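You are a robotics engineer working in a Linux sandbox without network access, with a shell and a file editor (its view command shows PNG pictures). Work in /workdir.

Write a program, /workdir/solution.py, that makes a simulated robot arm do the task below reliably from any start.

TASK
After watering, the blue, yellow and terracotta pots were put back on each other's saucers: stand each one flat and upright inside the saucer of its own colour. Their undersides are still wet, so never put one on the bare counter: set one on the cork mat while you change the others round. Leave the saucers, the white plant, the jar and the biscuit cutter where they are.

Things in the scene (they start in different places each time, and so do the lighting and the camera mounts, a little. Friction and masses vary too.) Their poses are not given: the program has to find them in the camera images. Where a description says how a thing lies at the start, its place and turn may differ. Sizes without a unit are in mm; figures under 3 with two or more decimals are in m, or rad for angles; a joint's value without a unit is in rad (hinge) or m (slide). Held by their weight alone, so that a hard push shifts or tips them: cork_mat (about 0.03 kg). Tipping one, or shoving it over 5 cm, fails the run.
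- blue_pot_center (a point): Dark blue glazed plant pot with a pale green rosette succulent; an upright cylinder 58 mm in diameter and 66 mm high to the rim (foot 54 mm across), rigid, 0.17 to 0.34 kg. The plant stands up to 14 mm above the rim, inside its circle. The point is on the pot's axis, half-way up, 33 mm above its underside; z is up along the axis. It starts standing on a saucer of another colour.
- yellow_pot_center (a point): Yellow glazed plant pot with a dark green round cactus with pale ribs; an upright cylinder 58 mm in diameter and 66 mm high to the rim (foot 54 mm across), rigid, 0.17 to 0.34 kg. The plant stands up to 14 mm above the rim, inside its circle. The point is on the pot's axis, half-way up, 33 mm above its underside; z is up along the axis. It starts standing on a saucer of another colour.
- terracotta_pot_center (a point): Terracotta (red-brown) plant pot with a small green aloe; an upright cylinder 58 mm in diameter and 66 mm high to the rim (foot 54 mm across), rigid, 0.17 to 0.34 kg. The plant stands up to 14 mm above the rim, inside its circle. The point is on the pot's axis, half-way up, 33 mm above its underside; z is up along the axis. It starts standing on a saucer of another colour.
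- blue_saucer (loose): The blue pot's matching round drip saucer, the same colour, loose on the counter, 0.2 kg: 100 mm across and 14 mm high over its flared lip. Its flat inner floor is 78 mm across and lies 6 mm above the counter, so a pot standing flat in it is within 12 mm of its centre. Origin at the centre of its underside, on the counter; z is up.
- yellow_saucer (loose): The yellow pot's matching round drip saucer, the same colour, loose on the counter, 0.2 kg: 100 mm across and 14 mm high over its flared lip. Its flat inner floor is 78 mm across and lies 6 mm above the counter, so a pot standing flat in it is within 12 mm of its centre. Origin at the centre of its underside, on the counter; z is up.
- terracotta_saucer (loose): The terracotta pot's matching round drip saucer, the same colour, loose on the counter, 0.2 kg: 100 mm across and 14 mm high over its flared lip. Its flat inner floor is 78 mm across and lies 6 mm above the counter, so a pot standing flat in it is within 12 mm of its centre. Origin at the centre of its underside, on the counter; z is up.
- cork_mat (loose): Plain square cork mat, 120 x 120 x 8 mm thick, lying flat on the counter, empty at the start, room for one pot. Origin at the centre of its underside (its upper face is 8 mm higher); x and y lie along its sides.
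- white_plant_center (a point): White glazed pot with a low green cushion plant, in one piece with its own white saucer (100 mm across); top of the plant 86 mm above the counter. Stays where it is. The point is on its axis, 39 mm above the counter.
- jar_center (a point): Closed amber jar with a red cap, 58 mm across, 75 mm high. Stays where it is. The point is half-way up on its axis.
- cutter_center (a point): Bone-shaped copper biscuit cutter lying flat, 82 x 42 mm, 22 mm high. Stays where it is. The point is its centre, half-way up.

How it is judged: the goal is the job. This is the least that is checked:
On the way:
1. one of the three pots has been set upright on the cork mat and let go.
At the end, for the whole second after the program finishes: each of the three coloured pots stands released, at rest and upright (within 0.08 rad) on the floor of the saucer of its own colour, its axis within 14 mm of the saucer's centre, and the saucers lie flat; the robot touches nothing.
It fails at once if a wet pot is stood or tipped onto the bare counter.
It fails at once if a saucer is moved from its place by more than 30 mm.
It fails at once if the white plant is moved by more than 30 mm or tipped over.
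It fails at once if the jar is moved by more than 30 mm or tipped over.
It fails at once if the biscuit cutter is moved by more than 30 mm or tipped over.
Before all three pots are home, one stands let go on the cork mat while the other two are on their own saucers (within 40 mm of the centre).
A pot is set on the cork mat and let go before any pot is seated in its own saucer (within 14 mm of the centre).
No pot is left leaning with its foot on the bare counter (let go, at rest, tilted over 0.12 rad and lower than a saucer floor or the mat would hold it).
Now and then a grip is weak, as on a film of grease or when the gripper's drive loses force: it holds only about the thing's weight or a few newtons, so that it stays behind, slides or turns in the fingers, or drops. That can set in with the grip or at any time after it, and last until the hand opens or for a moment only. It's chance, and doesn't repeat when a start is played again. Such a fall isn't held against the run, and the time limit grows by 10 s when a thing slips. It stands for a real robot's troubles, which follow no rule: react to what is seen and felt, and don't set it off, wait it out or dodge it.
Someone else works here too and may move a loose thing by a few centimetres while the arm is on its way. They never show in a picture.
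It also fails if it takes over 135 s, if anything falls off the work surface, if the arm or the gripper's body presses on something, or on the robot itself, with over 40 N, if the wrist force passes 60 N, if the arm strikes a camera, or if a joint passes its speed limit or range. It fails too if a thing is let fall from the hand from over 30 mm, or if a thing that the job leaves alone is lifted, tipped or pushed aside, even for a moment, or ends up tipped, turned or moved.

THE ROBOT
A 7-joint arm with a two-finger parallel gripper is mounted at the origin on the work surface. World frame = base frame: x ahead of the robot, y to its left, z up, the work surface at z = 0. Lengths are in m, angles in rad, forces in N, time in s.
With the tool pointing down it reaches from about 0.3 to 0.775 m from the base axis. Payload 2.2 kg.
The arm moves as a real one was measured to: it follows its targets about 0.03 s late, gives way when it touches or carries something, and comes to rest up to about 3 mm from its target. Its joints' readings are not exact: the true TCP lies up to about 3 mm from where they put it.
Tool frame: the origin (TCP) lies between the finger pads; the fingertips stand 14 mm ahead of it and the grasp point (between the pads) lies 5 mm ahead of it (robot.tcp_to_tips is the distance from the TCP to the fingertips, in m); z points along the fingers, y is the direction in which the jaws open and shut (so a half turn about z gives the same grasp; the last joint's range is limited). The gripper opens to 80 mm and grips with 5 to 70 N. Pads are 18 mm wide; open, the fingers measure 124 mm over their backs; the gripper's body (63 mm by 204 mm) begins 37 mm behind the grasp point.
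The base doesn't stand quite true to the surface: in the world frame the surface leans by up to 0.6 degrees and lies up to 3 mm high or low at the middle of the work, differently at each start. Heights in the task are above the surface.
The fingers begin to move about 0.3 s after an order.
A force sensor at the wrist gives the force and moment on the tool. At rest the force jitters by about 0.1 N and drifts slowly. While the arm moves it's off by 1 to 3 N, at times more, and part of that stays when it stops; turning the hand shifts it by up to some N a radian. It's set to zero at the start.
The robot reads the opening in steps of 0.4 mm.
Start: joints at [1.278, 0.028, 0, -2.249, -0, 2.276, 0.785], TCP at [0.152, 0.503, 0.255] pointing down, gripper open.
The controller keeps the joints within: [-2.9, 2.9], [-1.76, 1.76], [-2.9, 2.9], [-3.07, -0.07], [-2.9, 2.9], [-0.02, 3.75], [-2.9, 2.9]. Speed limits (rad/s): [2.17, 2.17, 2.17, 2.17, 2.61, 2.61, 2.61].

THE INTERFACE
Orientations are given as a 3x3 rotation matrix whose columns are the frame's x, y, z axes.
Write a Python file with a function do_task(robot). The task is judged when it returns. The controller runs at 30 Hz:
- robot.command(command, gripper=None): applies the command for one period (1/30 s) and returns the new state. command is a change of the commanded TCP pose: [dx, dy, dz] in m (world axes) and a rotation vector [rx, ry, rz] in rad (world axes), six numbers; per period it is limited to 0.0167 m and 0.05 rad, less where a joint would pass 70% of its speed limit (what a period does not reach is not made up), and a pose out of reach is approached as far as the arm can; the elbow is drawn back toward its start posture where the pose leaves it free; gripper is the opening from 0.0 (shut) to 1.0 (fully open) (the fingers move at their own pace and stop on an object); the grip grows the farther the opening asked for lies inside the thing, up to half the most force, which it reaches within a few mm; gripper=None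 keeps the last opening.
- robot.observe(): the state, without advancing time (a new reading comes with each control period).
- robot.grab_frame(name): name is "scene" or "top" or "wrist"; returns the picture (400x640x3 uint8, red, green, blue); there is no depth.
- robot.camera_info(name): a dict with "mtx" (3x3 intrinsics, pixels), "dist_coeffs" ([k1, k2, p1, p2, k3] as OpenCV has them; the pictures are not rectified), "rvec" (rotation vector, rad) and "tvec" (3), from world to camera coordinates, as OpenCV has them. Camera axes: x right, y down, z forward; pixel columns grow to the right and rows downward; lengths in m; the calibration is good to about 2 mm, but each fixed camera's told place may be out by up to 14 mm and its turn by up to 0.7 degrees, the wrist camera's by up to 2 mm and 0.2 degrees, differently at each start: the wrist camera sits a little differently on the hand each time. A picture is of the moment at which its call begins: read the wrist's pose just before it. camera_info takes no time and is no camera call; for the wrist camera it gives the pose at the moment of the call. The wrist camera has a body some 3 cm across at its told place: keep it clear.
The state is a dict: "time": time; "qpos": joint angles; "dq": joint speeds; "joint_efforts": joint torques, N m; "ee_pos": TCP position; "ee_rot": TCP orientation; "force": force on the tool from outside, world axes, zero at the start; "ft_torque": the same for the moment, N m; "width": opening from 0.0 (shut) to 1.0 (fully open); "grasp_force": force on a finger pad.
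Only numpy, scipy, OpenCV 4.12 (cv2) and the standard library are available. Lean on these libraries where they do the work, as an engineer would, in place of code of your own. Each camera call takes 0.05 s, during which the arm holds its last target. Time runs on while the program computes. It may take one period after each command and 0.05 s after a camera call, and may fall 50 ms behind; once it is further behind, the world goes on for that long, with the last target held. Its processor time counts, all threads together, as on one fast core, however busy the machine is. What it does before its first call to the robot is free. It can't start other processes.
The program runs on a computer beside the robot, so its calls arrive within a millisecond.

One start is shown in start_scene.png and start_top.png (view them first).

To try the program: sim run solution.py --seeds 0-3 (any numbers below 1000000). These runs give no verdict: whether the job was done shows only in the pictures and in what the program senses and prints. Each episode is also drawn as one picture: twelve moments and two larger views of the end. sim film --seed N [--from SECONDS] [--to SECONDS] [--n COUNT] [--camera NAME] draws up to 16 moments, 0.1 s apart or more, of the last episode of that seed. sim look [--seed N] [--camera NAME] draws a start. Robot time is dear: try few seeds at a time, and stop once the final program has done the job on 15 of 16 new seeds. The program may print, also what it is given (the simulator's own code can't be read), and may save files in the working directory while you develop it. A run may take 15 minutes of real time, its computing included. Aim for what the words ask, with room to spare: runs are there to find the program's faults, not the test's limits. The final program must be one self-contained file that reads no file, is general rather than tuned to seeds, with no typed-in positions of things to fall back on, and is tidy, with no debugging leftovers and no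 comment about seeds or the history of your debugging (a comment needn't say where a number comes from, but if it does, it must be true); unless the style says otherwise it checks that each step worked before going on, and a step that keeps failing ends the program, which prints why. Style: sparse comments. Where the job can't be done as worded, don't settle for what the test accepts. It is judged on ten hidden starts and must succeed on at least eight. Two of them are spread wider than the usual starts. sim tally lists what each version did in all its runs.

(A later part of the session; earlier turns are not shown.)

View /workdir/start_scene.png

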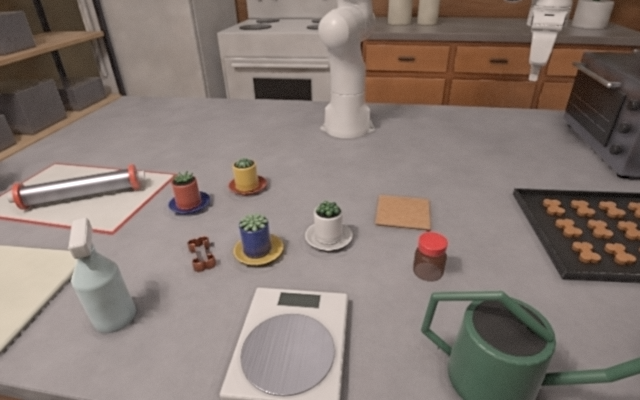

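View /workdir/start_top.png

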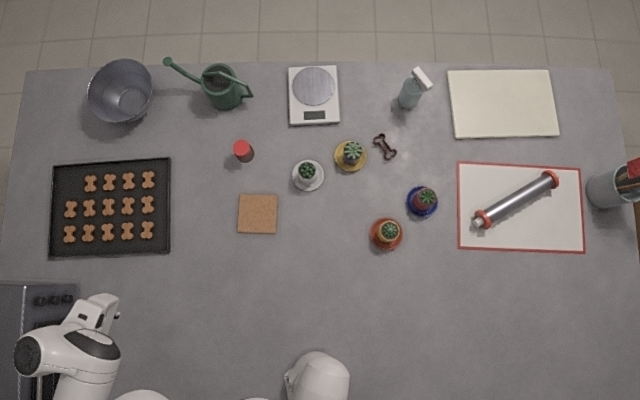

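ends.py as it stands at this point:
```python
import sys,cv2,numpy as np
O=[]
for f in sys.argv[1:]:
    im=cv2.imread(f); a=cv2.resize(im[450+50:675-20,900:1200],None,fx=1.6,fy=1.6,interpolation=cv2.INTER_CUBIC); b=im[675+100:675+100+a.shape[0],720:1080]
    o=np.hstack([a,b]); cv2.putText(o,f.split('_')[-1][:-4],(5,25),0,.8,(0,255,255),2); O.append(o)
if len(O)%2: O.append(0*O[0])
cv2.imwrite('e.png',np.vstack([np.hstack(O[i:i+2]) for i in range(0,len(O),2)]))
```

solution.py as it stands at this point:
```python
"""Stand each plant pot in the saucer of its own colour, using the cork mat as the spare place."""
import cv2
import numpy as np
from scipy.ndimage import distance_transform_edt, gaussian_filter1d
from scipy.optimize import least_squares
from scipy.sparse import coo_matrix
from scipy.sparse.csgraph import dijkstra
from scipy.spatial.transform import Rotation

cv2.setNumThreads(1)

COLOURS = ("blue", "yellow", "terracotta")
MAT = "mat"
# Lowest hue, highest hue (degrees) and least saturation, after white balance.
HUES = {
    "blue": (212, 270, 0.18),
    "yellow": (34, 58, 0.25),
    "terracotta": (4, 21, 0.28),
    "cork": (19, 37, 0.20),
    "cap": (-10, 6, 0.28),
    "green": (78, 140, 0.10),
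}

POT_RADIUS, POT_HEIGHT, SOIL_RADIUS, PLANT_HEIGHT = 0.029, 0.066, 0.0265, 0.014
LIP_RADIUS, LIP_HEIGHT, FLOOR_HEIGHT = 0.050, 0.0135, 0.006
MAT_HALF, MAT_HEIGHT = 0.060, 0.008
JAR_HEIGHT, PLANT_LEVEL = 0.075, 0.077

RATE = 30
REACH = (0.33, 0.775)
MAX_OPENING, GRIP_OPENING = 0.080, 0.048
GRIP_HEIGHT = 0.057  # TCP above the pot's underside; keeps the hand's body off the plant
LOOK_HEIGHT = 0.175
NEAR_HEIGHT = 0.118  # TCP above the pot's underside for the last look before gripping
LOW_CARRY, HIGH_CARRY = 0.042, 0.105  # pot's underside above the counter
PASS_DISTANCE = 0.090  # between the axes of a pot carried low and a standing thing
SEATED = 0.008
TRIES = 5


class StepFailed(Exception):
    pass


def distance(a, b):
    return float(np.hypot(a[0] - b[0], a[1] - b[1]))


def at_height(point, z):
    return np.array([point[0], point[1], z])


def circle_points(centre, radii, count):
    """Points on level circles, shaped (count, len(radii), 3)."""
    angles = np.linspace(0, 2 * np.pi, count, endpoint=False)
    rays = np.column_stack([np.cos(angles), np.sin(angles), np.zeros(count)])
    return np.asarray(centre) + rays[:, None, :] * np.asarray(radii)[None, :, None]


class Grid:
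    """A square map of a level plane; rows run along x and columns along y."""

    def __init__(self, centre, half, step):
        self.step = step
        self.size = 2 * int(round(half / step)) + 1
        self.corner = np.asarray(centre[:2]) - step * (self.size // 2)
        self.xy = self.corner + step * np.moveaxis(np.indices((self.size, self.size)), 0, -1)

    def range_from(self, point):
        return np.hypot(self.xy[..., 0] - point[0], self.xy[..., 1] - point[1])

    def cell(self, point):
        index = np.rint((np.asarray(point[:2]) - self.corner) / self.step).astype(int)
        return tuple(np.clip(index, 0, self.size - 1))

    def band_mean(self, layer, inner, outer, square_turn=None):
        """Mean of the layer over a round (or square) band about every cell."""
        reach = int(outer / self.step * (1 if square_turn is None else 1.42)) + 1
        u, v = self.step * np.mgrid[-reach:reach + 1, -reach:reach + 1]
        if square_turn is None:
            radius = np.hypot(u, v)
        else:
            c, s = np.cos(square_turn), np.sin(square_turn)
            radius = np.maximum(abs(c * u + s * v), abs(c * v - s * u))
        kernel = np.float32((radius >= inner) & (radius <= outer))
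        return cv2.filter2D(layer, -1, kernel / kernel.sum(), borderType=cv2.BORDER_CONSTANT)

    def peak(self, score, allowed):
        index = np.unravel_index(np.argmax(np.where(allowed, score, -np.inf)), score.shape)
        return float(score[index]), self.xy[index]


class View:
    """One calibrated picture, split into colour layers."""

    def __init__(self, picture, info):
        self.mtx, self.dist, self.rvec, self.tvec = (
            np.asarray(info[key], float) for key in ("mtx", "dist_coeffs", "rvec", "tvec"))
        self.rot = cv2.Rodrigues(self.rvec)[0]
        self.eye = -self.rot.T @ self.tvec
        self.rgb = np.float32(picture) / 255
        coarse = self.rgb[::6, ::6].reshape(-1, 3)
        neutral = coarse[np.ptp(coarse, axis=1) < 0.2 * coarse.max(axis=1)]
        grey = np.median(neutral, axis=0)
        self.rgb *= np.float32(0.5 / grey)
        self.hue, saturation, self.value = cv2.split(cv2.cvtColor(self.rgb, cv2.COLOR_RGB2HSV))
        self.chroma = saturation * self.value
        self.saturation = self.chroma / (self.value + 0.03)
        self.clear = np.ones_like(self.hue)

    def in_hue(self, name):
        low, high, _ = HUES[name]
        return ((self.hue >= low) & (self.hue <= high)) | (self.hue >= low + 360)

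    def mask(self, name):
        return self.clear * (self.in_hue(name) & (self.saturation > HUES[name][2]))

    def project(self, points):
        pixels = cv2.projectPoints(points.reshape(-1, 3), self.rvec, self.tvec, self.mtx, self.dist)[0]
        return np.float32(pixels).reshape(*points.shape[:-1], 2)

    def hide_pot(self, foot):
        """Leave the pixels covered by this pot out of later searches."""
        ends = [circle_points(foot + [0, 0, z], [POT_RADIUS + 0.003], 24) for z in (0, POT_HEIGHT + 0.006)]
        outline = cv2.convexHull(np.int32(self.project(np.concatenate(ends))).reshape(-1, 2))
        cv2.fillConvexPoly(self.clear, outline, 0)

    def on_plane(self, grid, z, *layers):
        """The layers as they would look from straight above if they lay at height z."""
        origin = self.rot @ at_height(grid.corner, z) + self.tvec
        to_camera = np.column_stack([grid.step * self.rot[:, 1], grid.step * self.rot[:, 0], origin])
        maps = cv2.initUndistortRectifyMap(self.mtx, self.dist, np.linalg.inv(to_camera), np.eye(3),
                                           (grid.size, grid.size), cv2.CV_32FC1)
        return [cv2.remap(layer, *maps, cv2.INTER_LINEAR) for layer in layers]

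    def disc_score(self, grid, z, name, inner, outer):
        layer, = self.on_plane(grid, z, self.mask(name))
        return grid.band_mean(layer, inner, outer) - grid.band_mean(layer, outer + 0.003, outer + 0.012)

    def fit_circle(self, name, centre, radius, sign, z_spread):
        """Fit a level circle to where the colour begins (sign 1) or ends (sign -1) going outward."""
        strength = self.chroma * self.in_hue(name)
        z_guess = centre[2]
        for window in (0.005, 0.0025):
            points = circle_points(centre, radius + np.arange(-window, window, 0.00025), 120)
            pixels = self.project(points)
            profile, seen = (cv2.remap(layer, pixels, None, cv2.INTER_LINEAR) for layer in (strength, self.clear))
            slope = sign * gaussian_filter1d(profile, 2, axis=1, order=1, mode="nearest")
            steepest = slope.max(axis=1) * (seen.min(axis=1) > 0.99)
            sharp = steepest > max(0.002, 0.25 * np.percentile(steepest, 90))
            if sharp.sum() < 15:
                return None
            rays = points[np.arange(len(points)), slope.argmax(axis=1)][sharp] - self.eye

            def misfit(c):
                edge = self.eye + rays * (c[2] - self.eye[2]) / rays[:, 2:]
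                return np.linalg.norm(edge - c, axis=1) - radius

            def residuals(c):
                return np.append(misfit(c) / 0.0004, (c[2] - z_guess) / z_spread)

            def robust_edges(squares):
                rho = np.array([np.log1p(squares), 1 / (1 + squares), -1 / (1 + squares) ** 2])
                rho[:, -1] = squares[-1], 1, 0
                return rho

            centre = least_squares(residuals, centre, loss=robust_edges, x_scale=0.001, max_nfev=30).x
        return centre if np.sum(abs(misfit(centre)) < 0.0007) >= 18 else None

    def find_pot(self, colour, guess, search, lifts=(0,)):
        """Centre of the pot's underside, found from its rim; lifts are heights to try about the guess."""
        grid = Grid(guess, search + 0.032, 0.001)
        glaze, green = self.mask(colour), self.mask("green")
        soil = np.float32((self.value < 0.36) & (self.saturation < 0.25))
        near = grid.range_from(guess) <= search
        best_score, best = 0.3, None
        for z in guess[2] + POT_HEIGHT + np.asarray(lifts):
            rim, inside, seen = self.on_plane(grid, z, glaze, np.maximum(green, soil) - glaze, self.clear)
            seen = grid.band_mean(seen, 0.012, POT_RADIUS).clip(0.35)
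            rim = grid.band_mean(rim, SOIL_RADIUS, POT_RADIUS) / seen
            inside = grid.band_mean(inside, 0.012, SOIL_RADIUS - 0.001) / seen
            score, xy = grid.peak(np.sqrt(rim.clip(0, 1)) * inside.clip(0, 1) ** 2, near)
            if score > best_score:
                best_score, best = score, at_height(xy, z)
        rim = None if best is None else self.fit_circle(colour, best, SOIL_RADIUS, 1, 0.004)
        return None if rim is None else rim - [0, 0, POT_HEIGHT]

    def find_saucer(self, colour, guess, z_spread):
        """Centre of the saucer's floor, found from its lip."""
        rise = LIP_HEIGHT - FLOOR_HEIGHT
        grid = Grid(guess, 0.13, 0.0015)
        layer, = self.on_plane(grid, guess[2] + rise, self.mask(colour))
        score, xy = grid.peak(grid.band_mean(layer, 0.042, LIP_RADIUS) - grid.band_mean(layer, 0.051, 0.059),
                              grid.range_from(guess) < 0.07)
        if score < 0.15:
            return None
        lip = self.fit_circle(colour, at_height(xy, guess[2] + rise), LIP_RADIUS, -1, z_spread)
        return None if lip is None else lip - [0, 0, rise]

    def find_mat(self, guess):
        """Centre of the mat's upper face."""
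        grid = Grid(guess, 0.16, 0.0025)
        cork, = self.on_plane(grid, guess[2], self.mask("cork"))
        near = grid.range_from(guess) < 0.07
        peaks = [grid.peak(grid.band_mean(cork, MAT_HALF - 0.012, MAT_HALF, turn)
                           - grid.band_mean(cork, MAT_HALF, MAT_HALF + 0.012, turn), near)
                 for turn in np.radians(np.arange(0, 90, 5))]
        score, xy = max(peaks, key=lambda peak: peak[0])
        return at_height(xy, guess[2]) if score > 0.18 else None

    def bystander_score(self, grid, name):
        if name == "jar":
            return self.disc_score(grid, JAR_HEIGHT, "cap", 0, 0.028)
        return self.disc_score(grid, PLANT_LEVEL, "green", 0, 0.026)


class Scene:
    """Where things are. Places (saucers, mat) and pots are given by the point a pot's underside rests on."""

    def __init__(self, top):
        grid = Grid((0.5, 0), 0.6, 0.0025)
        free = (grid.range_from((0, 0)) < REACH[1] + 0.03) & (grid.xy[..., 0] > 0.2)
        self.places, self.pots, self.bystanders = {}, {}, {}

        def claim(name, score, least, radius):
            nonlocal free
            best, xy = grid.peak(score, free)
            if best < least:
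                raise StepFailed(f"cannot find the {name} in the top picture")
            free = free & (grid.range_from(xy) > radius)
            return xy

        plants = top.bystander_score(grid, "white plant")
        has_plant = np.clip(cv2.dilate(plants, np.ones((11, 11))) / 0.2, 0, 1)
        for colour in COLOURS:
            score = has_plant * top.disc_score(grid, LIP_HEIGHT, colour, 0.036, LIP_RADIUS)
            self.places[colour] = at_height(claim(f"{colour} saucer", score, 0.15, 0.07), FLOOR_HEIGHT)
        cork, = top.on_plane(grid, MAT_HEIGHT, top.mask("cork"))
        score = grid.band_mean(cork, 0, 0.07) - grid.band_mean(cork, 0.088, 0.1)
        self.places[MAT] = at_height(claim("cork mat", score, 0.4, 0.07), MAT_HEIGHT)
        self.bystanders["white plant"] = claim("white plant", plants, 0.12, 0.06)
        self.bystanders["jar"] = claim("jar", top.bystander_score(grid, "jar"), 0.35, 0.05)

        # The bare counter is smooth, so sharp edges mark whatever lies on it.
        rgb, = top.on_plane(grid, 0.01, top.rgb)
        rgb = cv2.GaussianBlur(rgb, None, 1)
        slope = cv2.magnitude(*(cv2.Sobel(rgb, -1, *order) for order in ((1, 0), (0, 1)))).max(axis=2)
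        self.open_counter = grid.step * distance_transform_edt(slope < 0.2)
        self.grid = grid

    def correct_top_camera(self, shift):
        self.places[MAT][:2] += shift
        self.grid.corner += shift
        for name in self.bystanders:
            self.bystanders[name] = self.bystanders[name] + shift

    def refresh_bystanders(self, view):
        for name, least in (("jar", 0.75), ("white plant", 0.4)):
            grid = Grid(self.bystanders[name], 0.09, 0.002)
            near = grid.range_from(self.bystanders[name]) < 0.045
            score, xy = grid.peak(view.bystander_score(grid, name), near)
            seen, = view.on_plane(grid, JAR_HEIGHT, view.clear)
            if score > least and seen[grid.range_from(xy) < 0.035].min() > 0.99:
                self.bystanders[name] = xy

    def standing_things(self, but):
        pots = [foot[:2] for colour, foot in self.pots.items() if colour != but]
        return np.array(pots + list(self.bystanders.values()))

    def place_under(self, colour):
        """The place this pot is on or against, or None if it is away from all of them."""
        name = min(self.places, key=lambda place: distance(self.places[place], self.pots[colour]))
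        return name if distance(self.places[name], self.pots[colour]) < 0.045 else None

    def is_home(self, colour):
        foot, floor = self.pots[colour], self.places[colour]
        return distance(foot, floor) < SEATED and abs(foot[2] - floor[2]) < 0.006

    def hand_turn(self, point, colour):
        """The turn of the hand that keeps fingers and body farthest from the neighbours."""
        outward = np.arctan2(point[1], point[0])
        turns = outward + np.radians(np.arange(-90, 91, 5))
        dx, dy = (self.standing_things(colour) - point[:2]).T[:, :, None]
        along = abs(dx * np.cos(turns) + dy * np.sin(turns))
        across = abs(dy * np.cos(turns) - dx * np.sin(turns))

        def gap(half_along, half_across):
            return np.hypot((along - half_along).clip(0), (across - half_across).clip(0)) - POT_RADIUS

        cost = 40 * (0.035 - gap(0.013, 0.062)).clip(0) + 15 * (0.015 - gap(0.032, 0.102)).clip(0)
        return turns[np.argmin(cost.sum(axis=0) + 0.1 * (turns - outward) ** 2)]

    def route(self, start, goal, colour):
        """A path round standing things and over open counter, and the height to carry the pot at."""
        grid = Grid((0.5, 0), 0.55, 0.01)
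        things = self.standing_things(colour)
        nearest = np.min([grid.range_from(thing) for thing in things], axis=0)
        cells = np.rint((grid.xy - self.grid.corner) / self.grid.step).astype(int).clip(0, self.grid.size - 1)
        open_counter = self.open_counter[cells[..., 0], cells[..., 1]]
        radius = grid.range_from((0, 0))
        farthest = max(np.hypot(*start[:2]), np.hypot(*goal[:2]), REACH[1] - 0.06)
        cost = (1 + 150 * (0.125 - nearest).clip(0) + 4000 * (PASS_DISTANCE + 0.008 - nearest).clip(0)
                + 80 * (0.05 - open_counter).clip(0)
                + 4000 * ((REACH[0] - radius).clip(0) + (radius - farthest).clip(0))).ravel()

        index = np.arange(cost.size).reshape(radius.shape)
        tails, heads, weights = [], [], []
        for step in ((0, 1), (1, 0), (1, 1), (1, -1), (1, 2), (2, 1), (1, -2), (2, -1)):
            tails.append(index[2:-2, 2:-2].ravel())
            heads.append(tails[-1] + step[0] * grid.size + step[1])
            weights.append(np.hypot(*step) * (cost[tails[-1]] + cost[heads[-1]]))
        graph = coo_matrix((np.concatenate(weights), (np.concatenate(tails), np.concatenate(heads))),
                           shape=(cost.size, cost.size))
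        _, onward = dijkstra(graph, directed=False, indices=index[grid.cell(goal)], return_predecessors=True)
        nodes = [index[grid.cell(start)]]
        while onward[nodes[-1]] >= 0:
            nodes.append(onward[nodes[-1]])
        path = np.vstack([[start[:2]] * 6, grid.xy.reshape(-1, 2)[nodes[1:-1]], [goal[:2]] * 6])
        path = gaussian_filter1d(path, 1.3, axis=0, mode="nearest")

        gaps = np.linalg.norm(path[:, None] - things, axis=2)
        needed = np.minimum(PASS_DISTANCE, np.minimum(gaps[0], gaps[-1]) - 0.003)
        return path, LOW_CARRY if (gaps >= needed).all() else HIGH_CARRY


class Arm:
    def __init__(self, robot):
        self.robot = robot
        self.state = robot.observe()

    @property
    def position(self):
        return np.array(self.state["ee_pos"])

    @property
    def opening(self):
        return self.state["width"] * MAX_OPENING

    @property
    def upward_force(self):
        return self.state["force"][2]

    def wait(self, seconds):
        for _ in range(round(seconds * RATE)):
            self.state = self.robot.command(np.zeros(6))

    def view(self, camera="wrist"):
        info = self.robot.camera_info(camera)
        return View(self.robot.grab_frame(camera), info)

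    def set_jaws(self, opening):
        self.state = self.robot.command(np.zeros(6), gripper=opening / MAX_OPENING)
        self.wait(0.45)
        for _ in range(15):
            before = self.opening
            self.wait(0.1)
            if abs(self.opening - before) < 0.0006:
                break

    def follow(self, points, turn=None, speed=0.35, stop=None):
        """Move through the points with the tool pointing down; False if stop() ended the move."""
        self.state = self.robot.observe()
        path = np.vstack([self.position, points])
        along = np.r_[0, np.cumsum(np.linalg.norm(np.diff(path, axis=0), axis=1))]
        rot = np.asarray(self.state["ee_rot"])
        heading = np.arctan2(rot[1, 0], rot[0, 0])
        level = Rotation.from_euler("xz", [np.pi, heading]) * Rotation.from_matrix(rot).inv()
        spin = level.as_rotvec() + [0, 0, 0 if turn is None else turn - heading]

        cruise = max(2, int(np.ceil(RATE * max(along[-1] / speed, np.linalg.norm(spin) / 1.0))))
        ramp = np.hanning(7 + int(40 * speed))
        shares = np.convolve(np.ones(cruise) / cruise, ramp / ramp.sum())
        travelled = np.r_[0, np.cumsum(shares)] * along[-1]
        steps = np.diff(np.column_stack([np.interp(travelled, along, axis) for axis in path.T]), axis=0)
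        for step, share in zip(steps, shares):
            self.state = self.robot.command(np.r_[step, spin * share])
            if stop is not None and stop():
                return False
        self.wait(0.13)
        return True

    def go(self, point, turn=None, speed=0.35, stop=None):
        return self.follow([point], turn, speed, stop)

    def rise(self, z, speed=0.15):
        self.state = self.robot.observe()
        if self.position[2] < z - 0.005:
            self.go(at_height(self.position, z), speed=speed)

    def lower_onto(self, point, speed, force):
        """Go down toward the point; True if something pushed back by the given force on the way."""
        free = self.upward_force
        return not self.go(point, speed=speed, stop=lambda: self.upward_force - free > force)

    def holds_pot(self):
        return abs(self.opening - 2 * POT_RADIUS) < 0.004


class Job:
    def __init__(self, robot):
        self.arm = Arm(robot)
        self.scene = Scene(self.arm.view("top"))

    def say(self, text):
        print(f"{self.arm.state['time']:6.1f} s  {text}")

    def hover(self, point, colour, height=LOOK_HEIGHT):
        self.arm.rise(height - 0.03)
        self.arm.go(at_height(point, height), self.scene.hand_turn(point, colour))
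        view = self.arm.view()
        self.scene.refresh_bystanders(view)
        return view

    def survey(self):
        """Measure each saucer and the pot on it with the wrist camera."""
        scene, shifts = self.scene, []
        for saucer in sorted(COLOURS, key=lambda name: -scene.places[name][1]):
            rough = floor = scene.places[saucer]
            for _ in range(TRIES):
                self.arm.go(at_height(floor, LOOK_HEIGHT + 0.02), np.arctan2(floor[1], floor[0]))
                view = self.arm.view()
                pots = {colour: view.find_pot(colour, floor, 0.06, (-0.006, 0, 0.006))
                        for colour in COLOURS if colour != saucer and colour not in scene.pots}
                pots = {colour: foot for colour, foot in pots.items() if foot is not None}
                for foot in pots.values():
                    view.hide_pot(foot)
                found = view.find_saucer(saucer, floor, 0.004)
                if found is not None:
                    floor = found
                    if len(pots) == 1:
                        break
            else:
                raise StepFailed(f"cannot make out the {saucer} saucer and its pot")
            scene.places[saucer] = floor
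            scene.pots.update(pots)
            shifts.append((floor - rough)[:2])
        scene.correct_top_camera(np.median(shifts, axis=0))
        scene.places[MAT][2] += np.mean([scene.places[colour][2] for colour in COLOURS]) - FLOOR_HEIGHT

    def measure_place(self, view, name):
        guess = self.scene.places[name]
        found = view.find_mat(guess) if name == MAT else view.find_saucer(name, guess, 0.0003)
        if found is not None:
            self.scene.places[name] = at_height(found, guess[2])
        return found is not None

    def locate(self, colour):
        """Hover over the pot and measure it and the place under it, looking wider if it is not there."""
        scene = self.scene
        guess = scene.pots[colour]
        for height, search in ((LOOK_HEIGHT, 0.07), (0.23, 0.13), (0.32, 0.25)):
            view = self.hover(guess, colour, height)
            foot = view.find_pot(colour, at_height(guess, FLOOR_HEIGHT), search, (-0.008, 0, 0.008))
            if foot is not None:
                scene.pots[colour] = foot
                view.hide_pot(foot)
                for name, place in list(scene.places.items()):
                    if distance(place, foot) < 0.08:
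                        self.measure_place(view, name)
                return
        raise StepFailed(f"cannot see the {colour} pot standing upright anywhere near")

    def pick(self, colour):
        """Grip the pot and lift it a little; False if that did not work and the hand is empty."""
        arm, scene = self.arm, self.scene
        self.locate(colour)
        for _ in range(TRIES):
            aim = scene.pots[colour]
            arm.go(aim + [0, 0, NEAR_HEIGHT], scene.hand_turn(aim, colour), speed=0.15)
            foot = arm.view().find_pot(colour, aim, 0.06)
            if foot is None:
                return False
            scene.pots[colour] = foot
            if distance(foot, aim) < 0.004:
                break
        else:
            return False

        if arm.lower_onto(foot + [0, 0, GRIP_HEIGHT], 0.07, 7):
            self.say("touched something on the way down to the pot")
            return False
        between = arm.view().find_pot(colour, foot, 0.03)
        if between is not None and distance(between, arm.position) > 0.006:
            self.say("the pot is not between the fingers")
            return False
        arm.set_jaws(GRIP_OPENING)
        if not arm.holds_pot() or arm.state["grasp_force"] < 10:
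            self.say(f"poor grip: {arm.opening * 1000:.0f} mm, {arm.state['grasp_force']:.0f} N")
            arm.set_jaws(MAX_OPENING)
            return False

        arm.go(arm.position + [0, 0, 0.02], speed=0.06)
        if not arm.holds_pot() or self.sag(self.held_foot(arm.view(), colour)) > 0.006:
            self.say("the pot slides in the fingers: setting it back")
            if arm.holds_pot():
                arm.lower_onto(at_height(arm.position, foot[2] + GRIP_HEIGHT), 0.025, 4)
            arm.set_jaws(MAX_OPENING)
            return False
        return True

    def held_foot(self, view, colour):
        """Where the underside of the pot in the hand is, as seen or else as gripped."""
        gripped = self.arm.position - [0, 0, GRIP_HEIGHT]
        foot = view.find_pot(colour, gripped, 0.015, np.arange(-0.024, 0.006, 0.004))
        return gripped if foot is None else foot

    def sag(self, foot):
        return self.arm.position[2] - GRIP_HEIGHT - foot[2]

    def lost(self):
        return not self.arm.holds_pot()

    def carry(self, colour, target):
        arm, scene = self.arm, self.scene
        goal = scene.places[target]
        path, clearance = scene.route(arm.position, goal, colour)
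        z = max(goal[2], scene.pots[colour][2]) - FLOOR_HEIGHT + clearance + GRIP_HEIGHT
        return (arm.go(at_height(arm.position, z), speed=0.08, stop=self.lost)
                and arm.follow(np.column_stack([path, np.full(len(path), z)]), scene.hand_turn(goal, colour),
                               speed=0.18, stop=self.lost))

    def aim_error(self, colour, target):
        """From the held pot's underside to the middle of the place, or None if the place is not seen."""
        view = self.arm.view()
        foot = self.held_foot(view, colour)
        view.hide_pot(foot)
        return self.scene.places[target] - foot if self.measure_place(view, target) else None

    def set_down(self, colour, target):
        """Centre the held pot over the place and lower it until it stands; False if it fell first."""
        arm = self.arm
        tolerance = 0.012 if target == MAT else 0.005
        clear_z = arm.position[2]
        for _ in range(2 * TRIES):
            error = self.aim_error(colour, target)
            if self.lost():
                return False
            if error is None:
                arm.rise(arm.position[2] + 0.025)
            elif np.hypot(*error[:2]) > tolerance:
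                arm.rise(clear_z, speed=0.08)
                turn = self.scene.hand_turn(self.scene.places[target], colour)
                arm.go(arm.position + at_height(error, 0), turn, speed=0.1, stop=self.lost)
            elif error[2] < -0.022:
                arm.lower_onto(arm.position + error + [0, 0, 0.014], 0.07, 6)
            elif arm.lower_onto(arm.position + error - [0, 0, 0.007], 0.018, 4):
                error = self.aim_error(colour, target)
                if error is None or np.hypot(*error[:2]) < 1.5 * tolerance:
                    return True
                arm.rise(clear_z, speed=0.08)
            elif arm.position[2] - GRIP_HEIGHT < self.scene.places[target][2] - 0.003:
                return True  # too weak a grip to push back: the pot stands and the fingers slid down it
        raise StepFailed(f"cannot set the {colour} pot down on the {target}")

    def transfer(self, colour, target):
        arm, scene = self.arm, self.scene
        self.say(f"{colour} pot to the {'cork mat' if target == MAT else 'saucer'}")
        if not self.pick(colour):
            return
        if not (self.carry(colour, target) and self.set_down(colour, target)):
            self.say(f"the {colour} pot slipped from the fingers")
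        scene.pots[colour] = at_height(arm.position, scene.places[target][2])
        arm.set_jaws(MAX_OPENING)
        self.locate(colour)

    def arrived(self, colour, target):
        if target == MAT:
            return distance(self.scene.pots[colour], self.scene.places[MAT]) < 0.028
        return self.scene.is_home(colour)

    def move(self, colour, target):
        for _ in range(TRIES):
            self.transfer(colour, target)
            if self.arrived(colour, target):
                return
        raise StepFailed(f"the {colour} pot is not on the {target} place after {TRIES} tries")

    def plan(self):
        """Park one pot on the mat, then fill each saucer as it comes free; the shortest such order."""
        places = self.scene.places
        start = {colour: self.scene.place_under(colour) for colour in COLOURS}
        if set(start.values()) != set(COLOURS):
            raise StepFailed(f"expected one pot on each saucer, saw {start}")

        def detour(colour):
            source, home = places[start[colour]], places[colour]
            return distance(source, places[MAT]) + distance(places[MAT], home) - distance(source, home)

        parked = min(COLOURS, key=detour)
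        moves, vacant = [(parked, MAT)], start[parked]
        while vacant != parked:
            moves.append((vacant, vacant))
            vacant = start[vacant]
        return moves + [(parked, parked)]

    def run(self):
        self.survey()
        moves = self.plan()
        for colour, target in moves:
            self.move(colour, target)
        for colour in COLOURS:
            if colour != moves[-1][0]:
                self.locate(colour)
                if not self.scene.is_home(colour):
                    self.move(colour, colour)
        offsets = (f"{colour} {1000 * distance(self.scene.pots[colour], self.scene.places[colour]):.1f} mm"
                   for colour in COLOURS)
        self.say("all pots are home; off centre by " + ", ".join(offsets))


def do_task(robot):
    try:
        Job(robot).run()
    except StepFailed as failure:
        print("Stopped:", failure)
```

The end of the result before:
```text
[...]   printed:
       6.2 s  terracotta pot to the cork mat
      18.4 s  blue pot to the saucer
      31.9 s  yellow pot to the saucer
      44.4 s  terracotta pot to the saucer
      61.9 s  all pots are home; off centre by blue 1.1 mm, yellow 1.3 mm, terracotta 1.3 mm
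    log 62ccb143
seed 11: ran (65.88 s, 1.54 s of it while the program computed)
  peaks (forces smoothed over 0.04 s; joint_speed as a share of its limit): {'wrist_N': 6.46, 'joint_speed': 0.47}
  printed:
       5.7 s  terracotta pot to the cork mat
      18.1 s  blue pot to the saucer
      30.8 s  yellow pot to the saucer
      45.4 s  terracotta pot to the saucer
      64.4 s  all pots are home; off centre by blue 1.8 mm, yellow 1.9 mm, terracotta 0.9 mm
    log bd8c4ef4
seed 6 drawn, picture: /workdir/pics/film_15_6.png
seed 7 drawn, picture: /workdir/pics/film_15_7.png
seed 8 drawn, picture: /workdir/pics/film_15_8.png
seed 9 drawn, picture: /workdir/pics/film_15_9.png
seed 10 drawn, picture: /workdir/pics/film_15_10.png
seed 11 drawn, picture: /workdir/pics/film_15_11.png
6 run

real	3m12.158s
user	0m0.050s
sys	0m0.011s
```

```bash
cd /workdir; python3 - <<'E'
s=open('solution.py').read()
def rep(a,b):
    global s
    assert s.count(a)==1,a
    s=s.replace(a,b)
rep("LOW_CARRY, HIGH_CARRY = 0.042","LOW_CARRY, HIGH_CARRY = 0.038")
rep('''    def lower_onto(self, point, speed, force):
        """Go down toward the point; True if something pushed back by the given force on the way."""
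        free = self.upward_force
        return not self.go(point, speed=speed, stop=lambda: self.upward_force - free > force)

    def holds_pot(self):
        return abs(self.opening - 2 * POT_RADIUS) < 0.004
''','''    def lower_onto(self, point, speed, force):
        """Go down toward the point; True if stopped by something pushing back or by losing the pot."""
        free = self.upward_force
        return not self.go(point, speed=speed, stop=lambda: self.upward_force - free > force or self.lost_pot())

    def lost_pot(self):
        """The jaws have closed past the pot's width on nothing."""
        return self.opening < 2 * POT_RADIUS - 0.005 and self.state["grasp_force"] < 2
''')
rep('''if not arm.holds_pot() or arm.state["grasp_force"] < 10:''','''if abs(arm.opening - 2 * POT_RADIUS) > 0.005 or arm.state["grasp_force"] < 10:''')
rep('''        if not arm.holds_pot() or self.sag(self.held_foot(arm.view(), colour)) > 0.006:
            self.say("the pot slides in the fingers: setting it back")
            if arm.holds_pot():
                arm.lower_onto(at_height(arm.position, foot[2] + GRIP_HEIGHT), 0.025, 4)
            arm.set_jaws(MAX_OPENING)
''','''        sag = arm.position[2] - GRIP_HEIGHT - self.held_foot(arm.view(), colour)[2]
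        if arm.lost_pot() or sag > 0.006:
            self.say("the pot slides in the fingers: gripping it anew")
            if not arm.lost_pot():
                arm.lower_onto(at_height(arm.position, foot[2] + GRIP_HEIGHT), 0.025, 4)
            arm.set_jaws(MAX_OPENING)
''')
rep('''    def sag(self, foot):
        return self.arm.position[2] - GRIP_HEIGHT - foot[2]

    def lost(self):
        return not self.arm.holds_pot()

''','')
s=s.replace("stop=self.lost)","stop=arm.lost_pot)")
a=s.index("    def set_down("); b=s.index("    def transfer(")
s=s[:a]+'''    def set_down(self, colour, target):
        """Centre the held pot over the place and lower it until it stands; False if it fell first."""
        arm, scene = self.arm, self.scene
        tolerance = 0.012 if target == MAT else 0.005
        clear_z, standing = arm.position[2], False
        for _ in range(3 * TRIES):
            error = self.aim_error(colour, target)
            if arm.lost_pot():
                return False
            if standing and (error is None or np.hypot(*error[:2]) < 1.5 * tolerance):
                return True
            standing = False
            if error is None:
                arm.rise(min(arm.position[2] + 0.025, LOOK_HEIGHT))
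            elif np.hypot(*error[:2]) > tolerance:
                arm.rise(clear_z, speed=0.08)
                turn = scene.hand_turn(scene.places[target], colour)
                arm.go(arm.position + at_height(error, 0), turn, speed=0.1, stop=arm.lost_pot)
            elif error[2] < -0.022:
                arm.lower_onto(arm.position + error + [0, 0, 0.014], 0.07, 6)
            else:
                # A weak grip cannot push back: the pot stands and the fingers slide down it.
                standing = (arm.lower_onto(arm.position + error - [0, 0, 0.007], 0.018, 4)
                            or arm.position[2] - GRIP_HEIGHT < scene.places[target][2] - 0.003)
        raise StepFailed(f"cannot set the {colour} pot down on {place_name(target)}")

'''+s[b:]
rep('''def at_height(''','''def place_name(place):
    return "the cork mat" if place == MAT else f"the {place} saucer"


def at_height(''')
rep('''pot to the {'cork mat' if target == MAT else 'saucer'}")''','''pot to {place_name(target)}")''')
rep("is not on the {target} place after","is not on {place_name(target)} after")
open('solution.py','w').write(s)
E
cat > t2.py <<'E'
import glob,pickle,numpy as np,cv2,sys
import solution as S
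from solution import *
np.set_printoptions(precision=2,suppress=True,linewidth=200)
peaks=[]
op=Grid.peak
def pk(self,s,a):
    r=op(self,s,a); peaks.append((r[0], op(self,s,a&(self.range_from(r[1])>0.09))[0] if self.size>300 else 0)); return r
Grid.peak=pk
st={}; 
for f in sorted(glob.glob('d/r_*.pkl')):
    F,St,C=pickle.load(open(f,'rb'))
    if len(F)<30: continue
    peaks.clear(); Scene(View(F[0][3],F[0][2]))
    g=np.array([[s['width']*80,s['grasp_force']] for s,_ in St]); h=g[:,0]<57.5
    print(f[4:12],np.array(peaks).ravel(),'weak ticks',int((g[h,1]<25).sum()),'none',[(k,n) for k,n,a,r in C if r is None and n!='hide_pot' and k>3])
    last=None
    for k,n,a,r in C:
        if k!=last: v=View(F[k][3],F[k][2]); last=k
        peaks.clear(); q=getattr(v,n)(*a)
        if n!='hide_pot': st.setdefault((n,a[0] if isinstance(a[0],str) else '',r is not None),[]).append(max(p[0] for p in peaks))
        if n=='find_pot' and r is not None: pot=r
        if n=='find_saucer' and r is not None and F[k][1]['ee_pos'][2]>.17: st.setdefault(('dz',a[0],True),[]).append(1000*(pot[2]-r[2]))
        if n=='find_pot' and r is not None and F[k][1]['grasp_force']>20: st.setdefault(('sag',a[0],True),[]).append(1000*(F[k][1]['ee_pos'][2]-.057-r[2]))
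for k in sorted(st): print(k,len(st[k]),np.percentile(st[k],[0,5,50,95,100]))
E
python3 t2.py; python3 ends.py pics/film_15_*.png
```

View /workdir/e.png

```text
202ed49e [0.72 0.   0.7  0.18 0.63 0.   0.88 0.54 0.79 0.   0.9  0.11] weak ticks 0 none []
37ed07b1 [0.82 0.   0.73 0.21 0.65 0.   0.86 0.44 0.83 0.   0.93 0.14] weak ticks 45 none [(34, 'find_pot'), (35, 'find_pot'), (36, 'find_pot')]
38f84fdd [0.69 0.   0.75 0.17 0.65 0.   0.88 0.53 0.81 0.   0.95 0.15] weak ticks 0 none []
40442009 [0.67 0.   0.74 0.13 0.81 0.   0.9  0.57 0.84 0.   0.96 0.15] weak ticks 0 none []
553c3019 [0.85 0.   0.83 0.22 0.68 0.   0.9  0.2  0.85 0.   0.93 0.13] weak ticks 0 none []
58242e15 [0.63 0.   0.91 0.17 0.63 0.   0.89 0.47 0.79 0.   0.91 0.26] weak ticks 1 none []
62ccb143 [0.67 0.   0.66 0.11 0.82 0.   0.89 0.5  0.79 0.   0.92 0.14] weak ticks 0 none []
697affd7 [0.68 0.   0.7  0.15 0.64 0.   0.88 0.53 0.87 0.   0.91 0.13] weak ticks 0 none []
81d05e6c [0.91 0.   0.7  0.13 0.64 0.   0.9  0.43 0.79 0.   0.92 0.34] weak ticks 0 none []
9d514ce6 [0.75 0.   0.69 0.23 0.61 0.   0.91 0.4  0.85 0.   0.96 0.12] weak ticks 0 none []
bd8c4ef4 [0.61 0.   0.9  0.18 0.71 0.   0.87 0.51 0.8  0.   0.91 0.34] weak ticks 0 none []
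d9b27d4d [0.82 0.   0.73 0.21 0.65 0.   0.86 0.44 0.83 0.   0.93 0.14] weak ticks 0 none []
f21395f7 [0.74 0.03 0.7  0.16 0.7  0.   0.86 0.55 0.81 0.   0.92 0.14] weak ticks 0 none []
('dz', 'blue', True) 47 [-3.32 -1.99  0.59  3.19  3.92]
('dz', 'terracotta', True) 45 [-1.37 -1.17 -0.07  1.21  1.53]
('dz', 'yellow', True) 49 [-1.61 -1.28 -0.18  1.01  1.88]
('find_mat', '', True) 68 [0.55 0.57 0.63 0.72 0.73]
('find_pot', 'blue', False) 5 [0. 0. 0. 0. 0.]
('find_pot', 'blue', True) 178 [0.57 0.66 0.81 0.86 0.87]
('find_pot', 'terracotta', False) 7 [0.   0.   0.   0.06 0.07]
('find_pot', 'terracotta', True) 170 [0.59 0.72 0.87 0.92 0.94]
('find_pot', 'yellow', False) 6 [0.01 0.02 0.08 0.17 0.17]
('find_pot', 'yellow', True) 133 [0.44 0.63 0.94 0.98 1.  ]
('find_saucer', 'blue', True) 86 [0.56 0.58 0.6  0.62 0.63]
('find_saucer', 'terracotta', True) 81 [0.57 0.59 0.6  0.62 0.63]
('find_saucer', 'yellow', True) 85 [0.58 0.59 0.61 0.62 0.64]
('sag', 'blue', True) 79 [-2.32 -2.06 -1.36 -0.36  0.33]
('sag', 'terracotta', True) 74 [-2.75 -2.6  -1.67 -1.12 -0.23]
('sag', 'yellow', True) 54 [-2.44 -2.39 -2.02 -1.32 -1.21]
```

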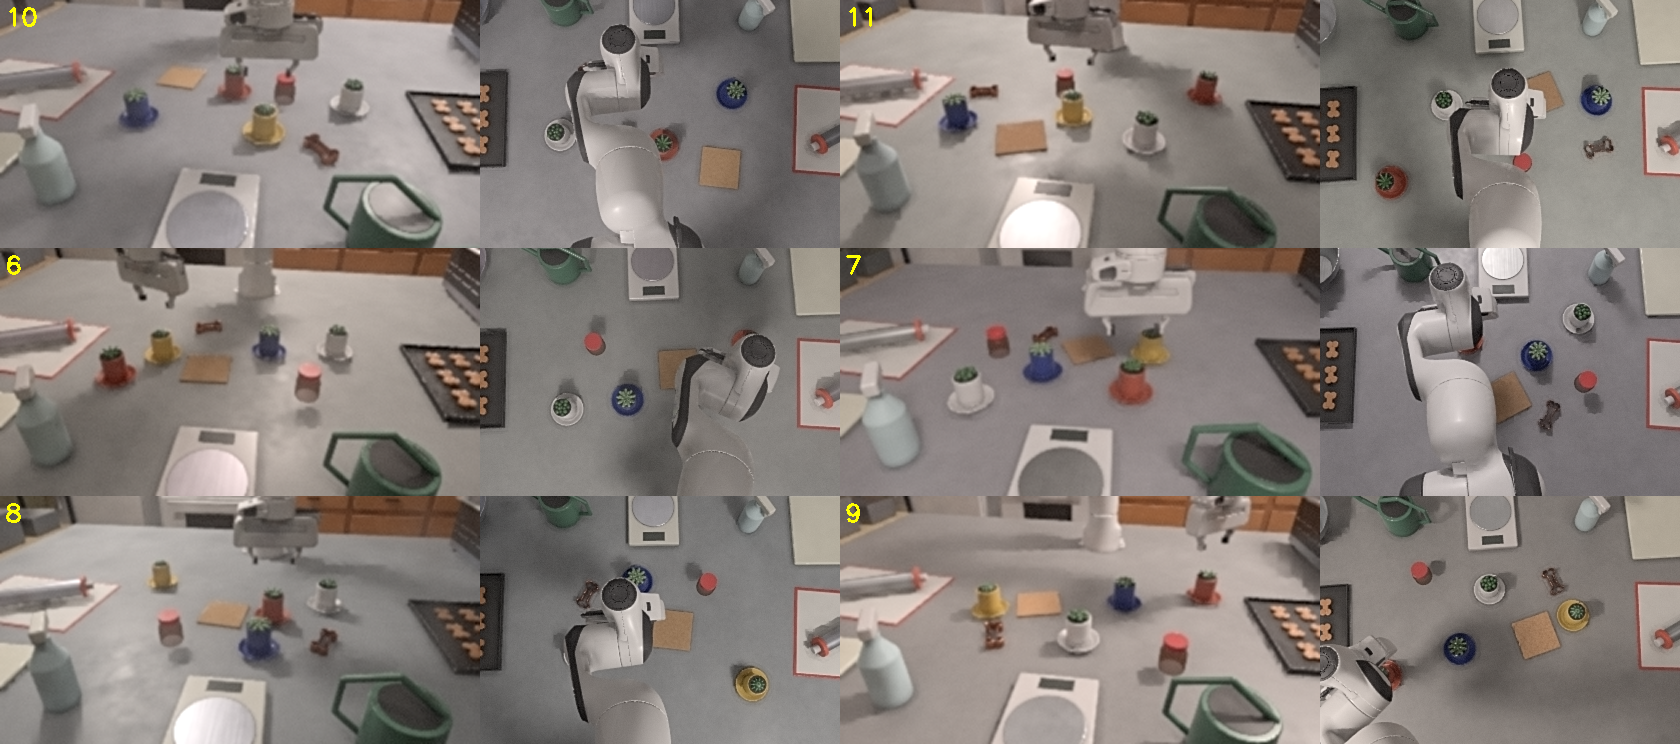

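```bash
cd /workdir; cat > t3.py <<'E'
import glob,pickle,numpy as np,cv2,sys
from solution import *
peaks=[]
op=Grid.peak
def pk(self,s,a):
    r=op(self,s,a); peaks.append(r[0]); return r
Grid.peak=pk
R=[]
for f in sorted(glob.glob('d/r_*.pkl')):
    F,St,C=pickle.load(open(f,'rb'))
    if len(F)<30: continue
    for k,n,a,r in C:
        if n=='find_pot' and r is not None:
            v=View(F[k][3],F[k][2]); peaks.clear(); v.find_pot(*a); R.append((max(peaks),f,k,F[k][3],v))
    R.sort(key=lambda r:r[0]); R=R[:40]
O=[];seen=[]
for sc,f,k,im,v in R:
    if seen.count(f)>=1 or len(O)>=6: continue
    seen.append(f); print(sc,f,k)
    m=np.dstack([(v.value<.36)&(v.saturation<.25),v.mask('green'),v.mask('yellow')+v.mask('blue')+v.mask('terracotta')])*255
    O.append(np.vstack([im[80:,200:500,::-1],m[80:,200:500].astype('u1')]))
cv2.imwrite('m.png',np.hstack(O))
E
python3 t3.py
```

View /workdir/m.png

```text
0.4398644268512726 d/r_40442009.pkl 14
0.5468154549598694 d/r_f21395f7.pkl 13
0.5706191062927246 d/r_62ccb143.pkl 21
0.5734344720840454 d/r_81d05e6c.pkl 3
0.5768659114837646 d/r_9d514ce6.pkl 1
0.6045501232147217 d/r_bd8c4ef4.pkl 34
```

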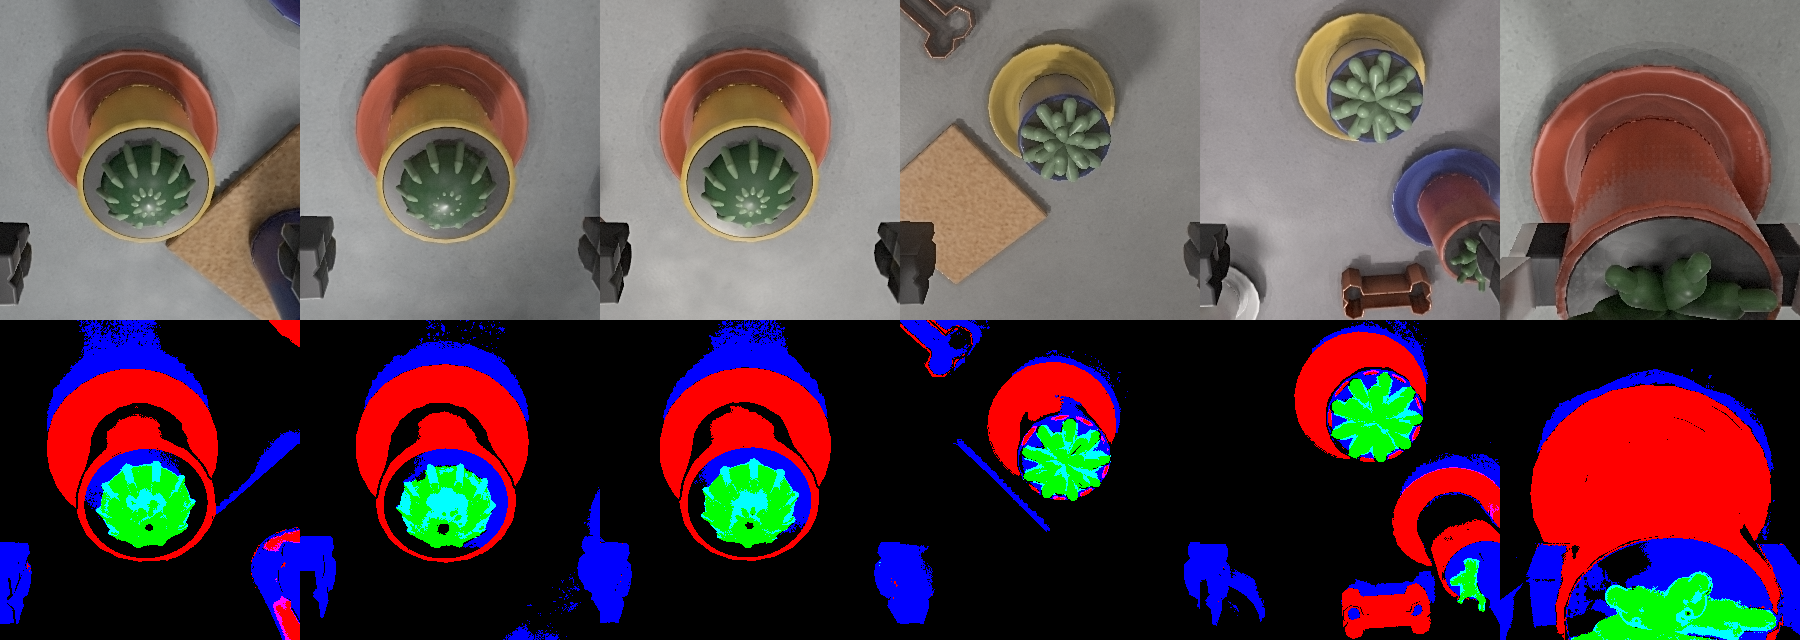

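```bash
cd /workdir; python3 - <<'E'
s=open('solution.py').read()
def rep(a,b):
    global s
    assert s.count(a)==1,a
    s=s.replace(a,b)
rep('"blue": (212, 270, 0.18)','"blue": (212, 270, 0.14)')
rep('''        soil = np.float32((self.value < 0.36) & (self.saturation < 0.25))
''','''        filling = np.maximum(green, self.saturation < 0.2) - 2 * glaze
''')
rep('''            rim, inside, seen = self.on_plane(grid, z, glaze, np.maximum(green, soil) - glaze, self.clear)
''','''            rim, inside, leaves, seen = self.on_plane(grid, z, glaze, filling, green, self.clear)
''')
rep('''            score, xy = grid.peak(np.sqrt(rim.clip(0, 1)) * inside.clip(0, 1) ** 2, near)
''','''            leaves = grid.band_mean(leaves, 0, SOIL_RADIUS) / seen
            score, xy = grid.peak(np.sqrt(rim.clip(0, 1)) * inside.clip(0, 1) ** 2 * (6 * leaves).clip(0, 1), near)
''')
rep('''        self.hue, saturation, self.value = cv2.split(cv2.cvtColor(self.rgb, cv2.COLOR_RGB2HSV))
        self.chroma = saturation * self.value
        self.saturation = self.chroma / (self.value + 0.03)
''','''        self.hue, saturation, value = cv2.split(cv2.cvtColor(self.rgb, cv2.COLOR_RGB2HSV))
        self.chroma = saturation * value
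        self.saturation = self.chroma / (value + 0.03)
''')
rep("grid.band_mean(cork, 0, 0.07) - grid.band_mean(cork, 0.088, 0.1)","grid.band_mean(cork, 0, 0.07) - 2.5 * grid.band_mean(cork, 0.088, 0.1)")
rep('''        foot, floor = self.pots[colour], self.places[colour]
        return distance(foot, floor) < SEATED and abs(foot[2] - floor[2]) < 0.006
''','''        return distance(self.pots[colour], self.places[colour]) < SEATED
''')
rep("SEATED = 0.008\n","SEATED = 0.008  # a pot resting on the lip has its rim farther off centre than this\n")
rep('''            if foot is not None:
                scene.pots[colour] = foot
                view.hide_pot(foot)
                for''','''            if foot is not None and all(distance(foot, thing) > 0.045 for thing in scene.standing_things(colour)):
                scene.pots[colour] = foot
                view.hide_pot(foot)
                for''')
open('solution.py','w').write(s)
E
python3 t2.py
cat > t4.py <<'E'
import glob,pickle,numpy as np,cv2,sys
from multiprocessing import Pool
from solution import *
np.set_printoptions(precision=1,suppress=True,linewidth=200)
def alt(im,m):
    x=im/255.
    if m==0: x=x*.55
    if m==1: x=x*1.45
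    if m==2: x=x*[1.1,1,.87]
    if m==3: x=x*[.9,1,1.12]
    if m==4: x=.75*x+.25*x.mean(2,keepdims=True)
    return np.uint8(np.clip(x*255+np.random.randn(*x.shape)*2,0,255))
def one(f):
    F,St,C=pickle.load(open(f,'rb'))
    if len(F)<30: return
    out=[]; s0=Scene(View(F[0][3],F[0][2]))
    for m in range(5):
        try:
            s=Scene(View(alt(F[0][3],m),F[0][2])); e=max([distance(s.places[k],s0.places[k]) for k in s.places]+[distance(s.bystanders[k],s0.bystanders[k]) for k in s.bystanders])*1000
        except StepFailed as x: e=str(x)
        last=None; miss=[]; E=[]
        for k,n,a,r in C:
            if k%2!=m%2: continue
            if k!=last: v=View(alt(F[k][3],m),F[k][2]); last=k
            q=getattr(v,n)(*a)
            if n=='hide_pot': continue
            if (q is None)!=(r is None): miss.append((k,n,a[0]))
            elif q is not None: E.append(abs(q-r)*1000)
        out.append(f'{f[4:12]} m{m} top {e if isinstance(e,str) else round(e,1)} wrist {np.max(E,0)} {miss}')
    return '\n'.join(out)
for o in Pool(4).map(one,sorted(glob.glob('d/r_*.pkl'))): 
    if o: print(o)
E
python3 t4.py
```

```text
202ed49e [0.81 0.   0.7  0.18 0.63 0.   0.88 0.52 0.79 0.   0.9  0.11] weak ticks 0 none []
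37ed07b1 [0.83 0.   0.73 0.21 0.65 0.   0.86 0.44 0.83 0.   0.93 0.14] weak ticks 45 none [(34, 'find_pot'), (35, 'find_pot'), (36, 'find_pot')]
38f84fdd [0.74 0.   0.75 0.17 0.65 0.   0.88 0.51 0.81 0.   0.95 0.15] weak ticks 0 none []
40442009 [0.72 0.   0.74 0.13 0.81 0.   0.9  0.53 0.84 0.   0.96 0.15] weak ticks 0 none []
553c3019 [0.87 0.   0.83 0.22 0.68 0.   0.9  0.2  0.85 0.   0.93 0.13] weak ticks 0 none []
58242e15 [0.67 0.   0.91 0.17 0.63 0.   0.89 0.46 0.79 0.   0.91 0.26] weak ticks 1 none []
62ccb143 [0.72 0.   0.66 0.11 0.82 0.   0.89 0.48 0.79 0.   0.92 0.14] weak ticks 0 none []
697affd7 [0.71 0.   0.7  0.15 0.64 0.   0.88 0.52 0.87 0.   0.91 0.13] weak ticks 0 none []
81d05e6c [0.94 0.05 0.7  0.13 0.64 0.   0.9  0.42 0.79 0.   0.92 0.34] weak ticks 0 none []
9d514ce6 [0.82 0.   0.69 0.23 0.61 0.   0.91 0.39 0.85 0.   0.96 0.12] weak ticks 0 none []
bd8c4ef4 [0.64 0.   0.9  0.18 0.71 0.   0.87 0.48 0.8  0.   0.91 0.34] weak ticks 0 none []
d9b27d4d [0.83 0.   0.73 0.21 0.65 0.   0.86 0.44 0.83 0.   0.93 0.14] weak ticks 0 none []
f21395f7 [0.81 0.08 0.7  0.16 0.7  0.   0.86 0.52 0.81 0.   0.92 0.14] weak ticks 0 none []
('dz', 'blue', True) 47 [-3.32 -1.99  0.59  3.19  3.92]
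('dz', 'terracotta', True) 45 [-1.37 -1.17 -0.07  1.21  1.53]
('dz', 'yellow', True) 49 [-1.61 -1.28 -0.18  1.01  1.88]
('find_mat', '', True) 68 [0.55 0.57 0.63 0.72 0.73]
('find_pot', 'blue', False) 5 [0. 0. 0. 0. 0.]
('find_pot', 'blue', True) 178 [0.64 0.71 0.82 0.87 0.88]
('find_pot', 'terracotta', False) 7 [0.   0.   0.   0.08 0.09]
('find_pot', 'terracotta', True) 170 [0.54 0.73 0.89 0.93 0.95]
('find_pot', 'yellow', False) 6 [0.   0.   0.08 0.17 0.17]
('find_pot', 'yellow', True) 133 [0.49 0.64 0.95 0.98 1.  ]
('find_saucer', 'blue', True) 86 [0.58 0.59 0.61 0.62 0.64]
('find_saucer', 'terracotta', True) 81 [0.57 0.59 0.6  0.62 0.63]
('find_saucer', 'yellow', True) 85 [0.58 0.59 0.61 0.62 0.64]
('sag', 'blue', True) 79 [-2.32 -2.06 -1.36 -0.36  0.33]
('sag', 'terracotta', True) 74 [-2.75 -2.6  -1.67 -1.12 -0.23]
('sag', 'yellow', True) 54 [-2.44 -2.39 -2.02 -1.32 -1.21]
202ed49e m0 top 11.2 wrist [1.  0.7 2.5] []
202ed49e m1 top 3.5 wrist [0.8 1.6 3.9] []
202ed49e m2 top 7.9 wrist [0.6 2.5 1.2] []
202ed49e m3 top 7.9 wrist [0.4 0.2 1.8] []
202ed49e m4 top 7.9 wrist [0.5 0.4 1.6] []
37ed07b1 m0 top 3.5 wrist [1.  0.5 2.1] []
37ed07b1 m1 top 2.5 wrist [0.3 0.3 0.9] []
37ed07b1 m2 top 2.5 wrist [0.7 0.3 2.4] []
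37ed07b1 m3 top 0.0 wrist [0.5 0.3 2.3] []
37ed07b1 m4 top 7.1 wrist [0.5 2.5 1.2] []
38f84fdd m0 top 2.5 wrist [2.5 2.5 2.5] []
38f84fdd m1 top 0.0 wrist [0.2 2.5 0.7] []
38f84fdd m2 top 0.0 wrist [0.4 0.3 1.4] []
38f84fdd m3 top 2.5 wrist [0.5 0.2 1.4] []
38f84fdd m4 top 5.0 wrist [2.5 0.2 1.7] []
40442009 m0 top 5.6 wrist [2.5 0.7 1.9] []
40442009 m1 top 2.5 wrist [1.  0.3 1.4] []
40442009 m2 top 2.5 wrist [2.5 0.2 0.7] []
40442009 m3 top 3.5 wrist [1.  0.6 1.7] []
40442009 m4 top 3.5 wrist [2.5 0.2 1.9] []
553c3019 m0 top 3.5 wrist [0.7 0.2 1.8] []
553c3019 m1 top 2.5 wrist [ 6.4  2.5 15.2] []
553c3019 m2 top 2.5 wrist [0.4 0.2 0.6] []
553c3019 m3 top 2.5 wrist [0.6 0.3 2. ] []
553c3019 m4 top 5.0 wrist [0.7 0.3 1.4] []
58242e15 m0 top 5.0 wrist [0.8 0.5 3.2] []
58242e15 m1 top 0.0 wrist [2.5 3.4 6.7] []
58242e15 m2 top 5.6 wrist [2.5 0.6 2. ] []
58242e15 m3 top 5.0 wrist [0.5 0.5 2. ] []
58242e15 m4 top 5.0 wrist [0.6 0.4 1.5] []
62ccb143 m0 top 2.5 wrist [0.8 0.4 1.9] []
62ccb143 m1 top 0.0 wrist [ 3.9  2.5 11.9] []
62ccb143 m2 top 2.5 wrist [0.9 0.5 2. ] []
62ccb143 m3 top 0.0 wrist [0.5 0.3 1.5] []
62ccb143 m4 top 3.5 wrist [0.6 0.3 1.6] []
697affd7 m0 top 2.5 wrist [0.6 0.6 1.9] []
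697affd7 m1 top 2.5 wrist [0.3 0.3 1.2] []
697affd7 m2 top 2.5 wrist [0.6 0.4 1.6] []
697affd7 m3 top 2.5 wrist [0.4 0.4 2.6] []
697affd7 m4 top 3.5 wrist [0.7 0.7 1.9] []
81d05e6c m0 top 3.5 wrist [2.5 2.5 3.5] [(16, 'find_pot', 'terracotta')]
81d05e6c m1 top 2.5 wrist [1.4 2.4 4.5] [(11, 'find_pot', 'yellow'), (31, 'find_pot', 'yellow')]
81d05e6c m2 top 2.5 wrist [4.4 2.5 8.7] [(6, 'find_pot', 'yellow'), (8, 'find_pot', 'yellow'), (10, 'find_mat', array([ 0.5, -0.1,  0. ])), (12, 'find_pot', 'yellow'), (12, 'find_mat', array([ 0.5, -0.1,  0. ])), (16, 'find_pot', 'terracotta'), (22, 'find_pot', 'blue'), (26, 'find_pot', 'blue'), (30, 'find_pot', 'yellow'), (32, 'find_pot', 'yellow'), (36, 'find_pot', 'yellow')]
81d05e6c m3 top 2.5 wrist [2.5 0.5 2. ] []
81d05e6c m4 top 9.0 wrist [2.5 0.6 3.2] []
9d514ce6 m0 top 3.5 wrist [1.1 0.6 3.1] []
9d514ce6 m1 top 0.0 wrist [ 5.  17.5 13.3] []
9d514ce6 m2 top 2.5 wrist [0.9 0.2 1.3] []
9d514ce6 m3 top 2.5 wrist [0.4 0.2 1.7] []
9d514ce6 m4 top 5.0 wrist [0.6 0.3 1.5] []
bd8c4ef4 m0 top 3.5 wrist [1.6 1.7 3.3] []
bd8c4ef4 m1 top 0.0 wrist [0.6 1.  1.3] []
bd8c4ef4 m2 top 5.6 wrist [0.4 2.5 1.5] []
bd8c4ef4 m3 top 2.5 wrist [1.1 1.1 2.8] []
bd8c4ef4 m4 top 3.5 wrist [0.7 1.8 1.8] []
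d9b27d4d m0 top 2.5 wrist [1.2 2.5 3. ] []
d9b27d4d m1 top 2.5 wrist [0.5 0.5 1.1] []
d9b27d4d m2 top 3.5 wrist [1.1 0.3 2.1] []
d9b27d4d m3 top 3.5 wrist [0.5 0.3 1.1] []
d9b27d4d m4 top 7.1 wrist [0.6 2.5 0.8] []
f21395f7 m0 top 2.5 wrist [0.6 2.5 1.7] []
f21395f7 m1 top 0.0 wrist [1.  2.5 4.1] []
f21395f7 m2 top 2.5 wrist [0.4 0.2 1. ] []
f21395f7 m3 top 0.0 wrist [0.7 0.3 1.7] []
f21395f7 m4 top 2.5 wrist [0.8 2.5 1.1] []
```

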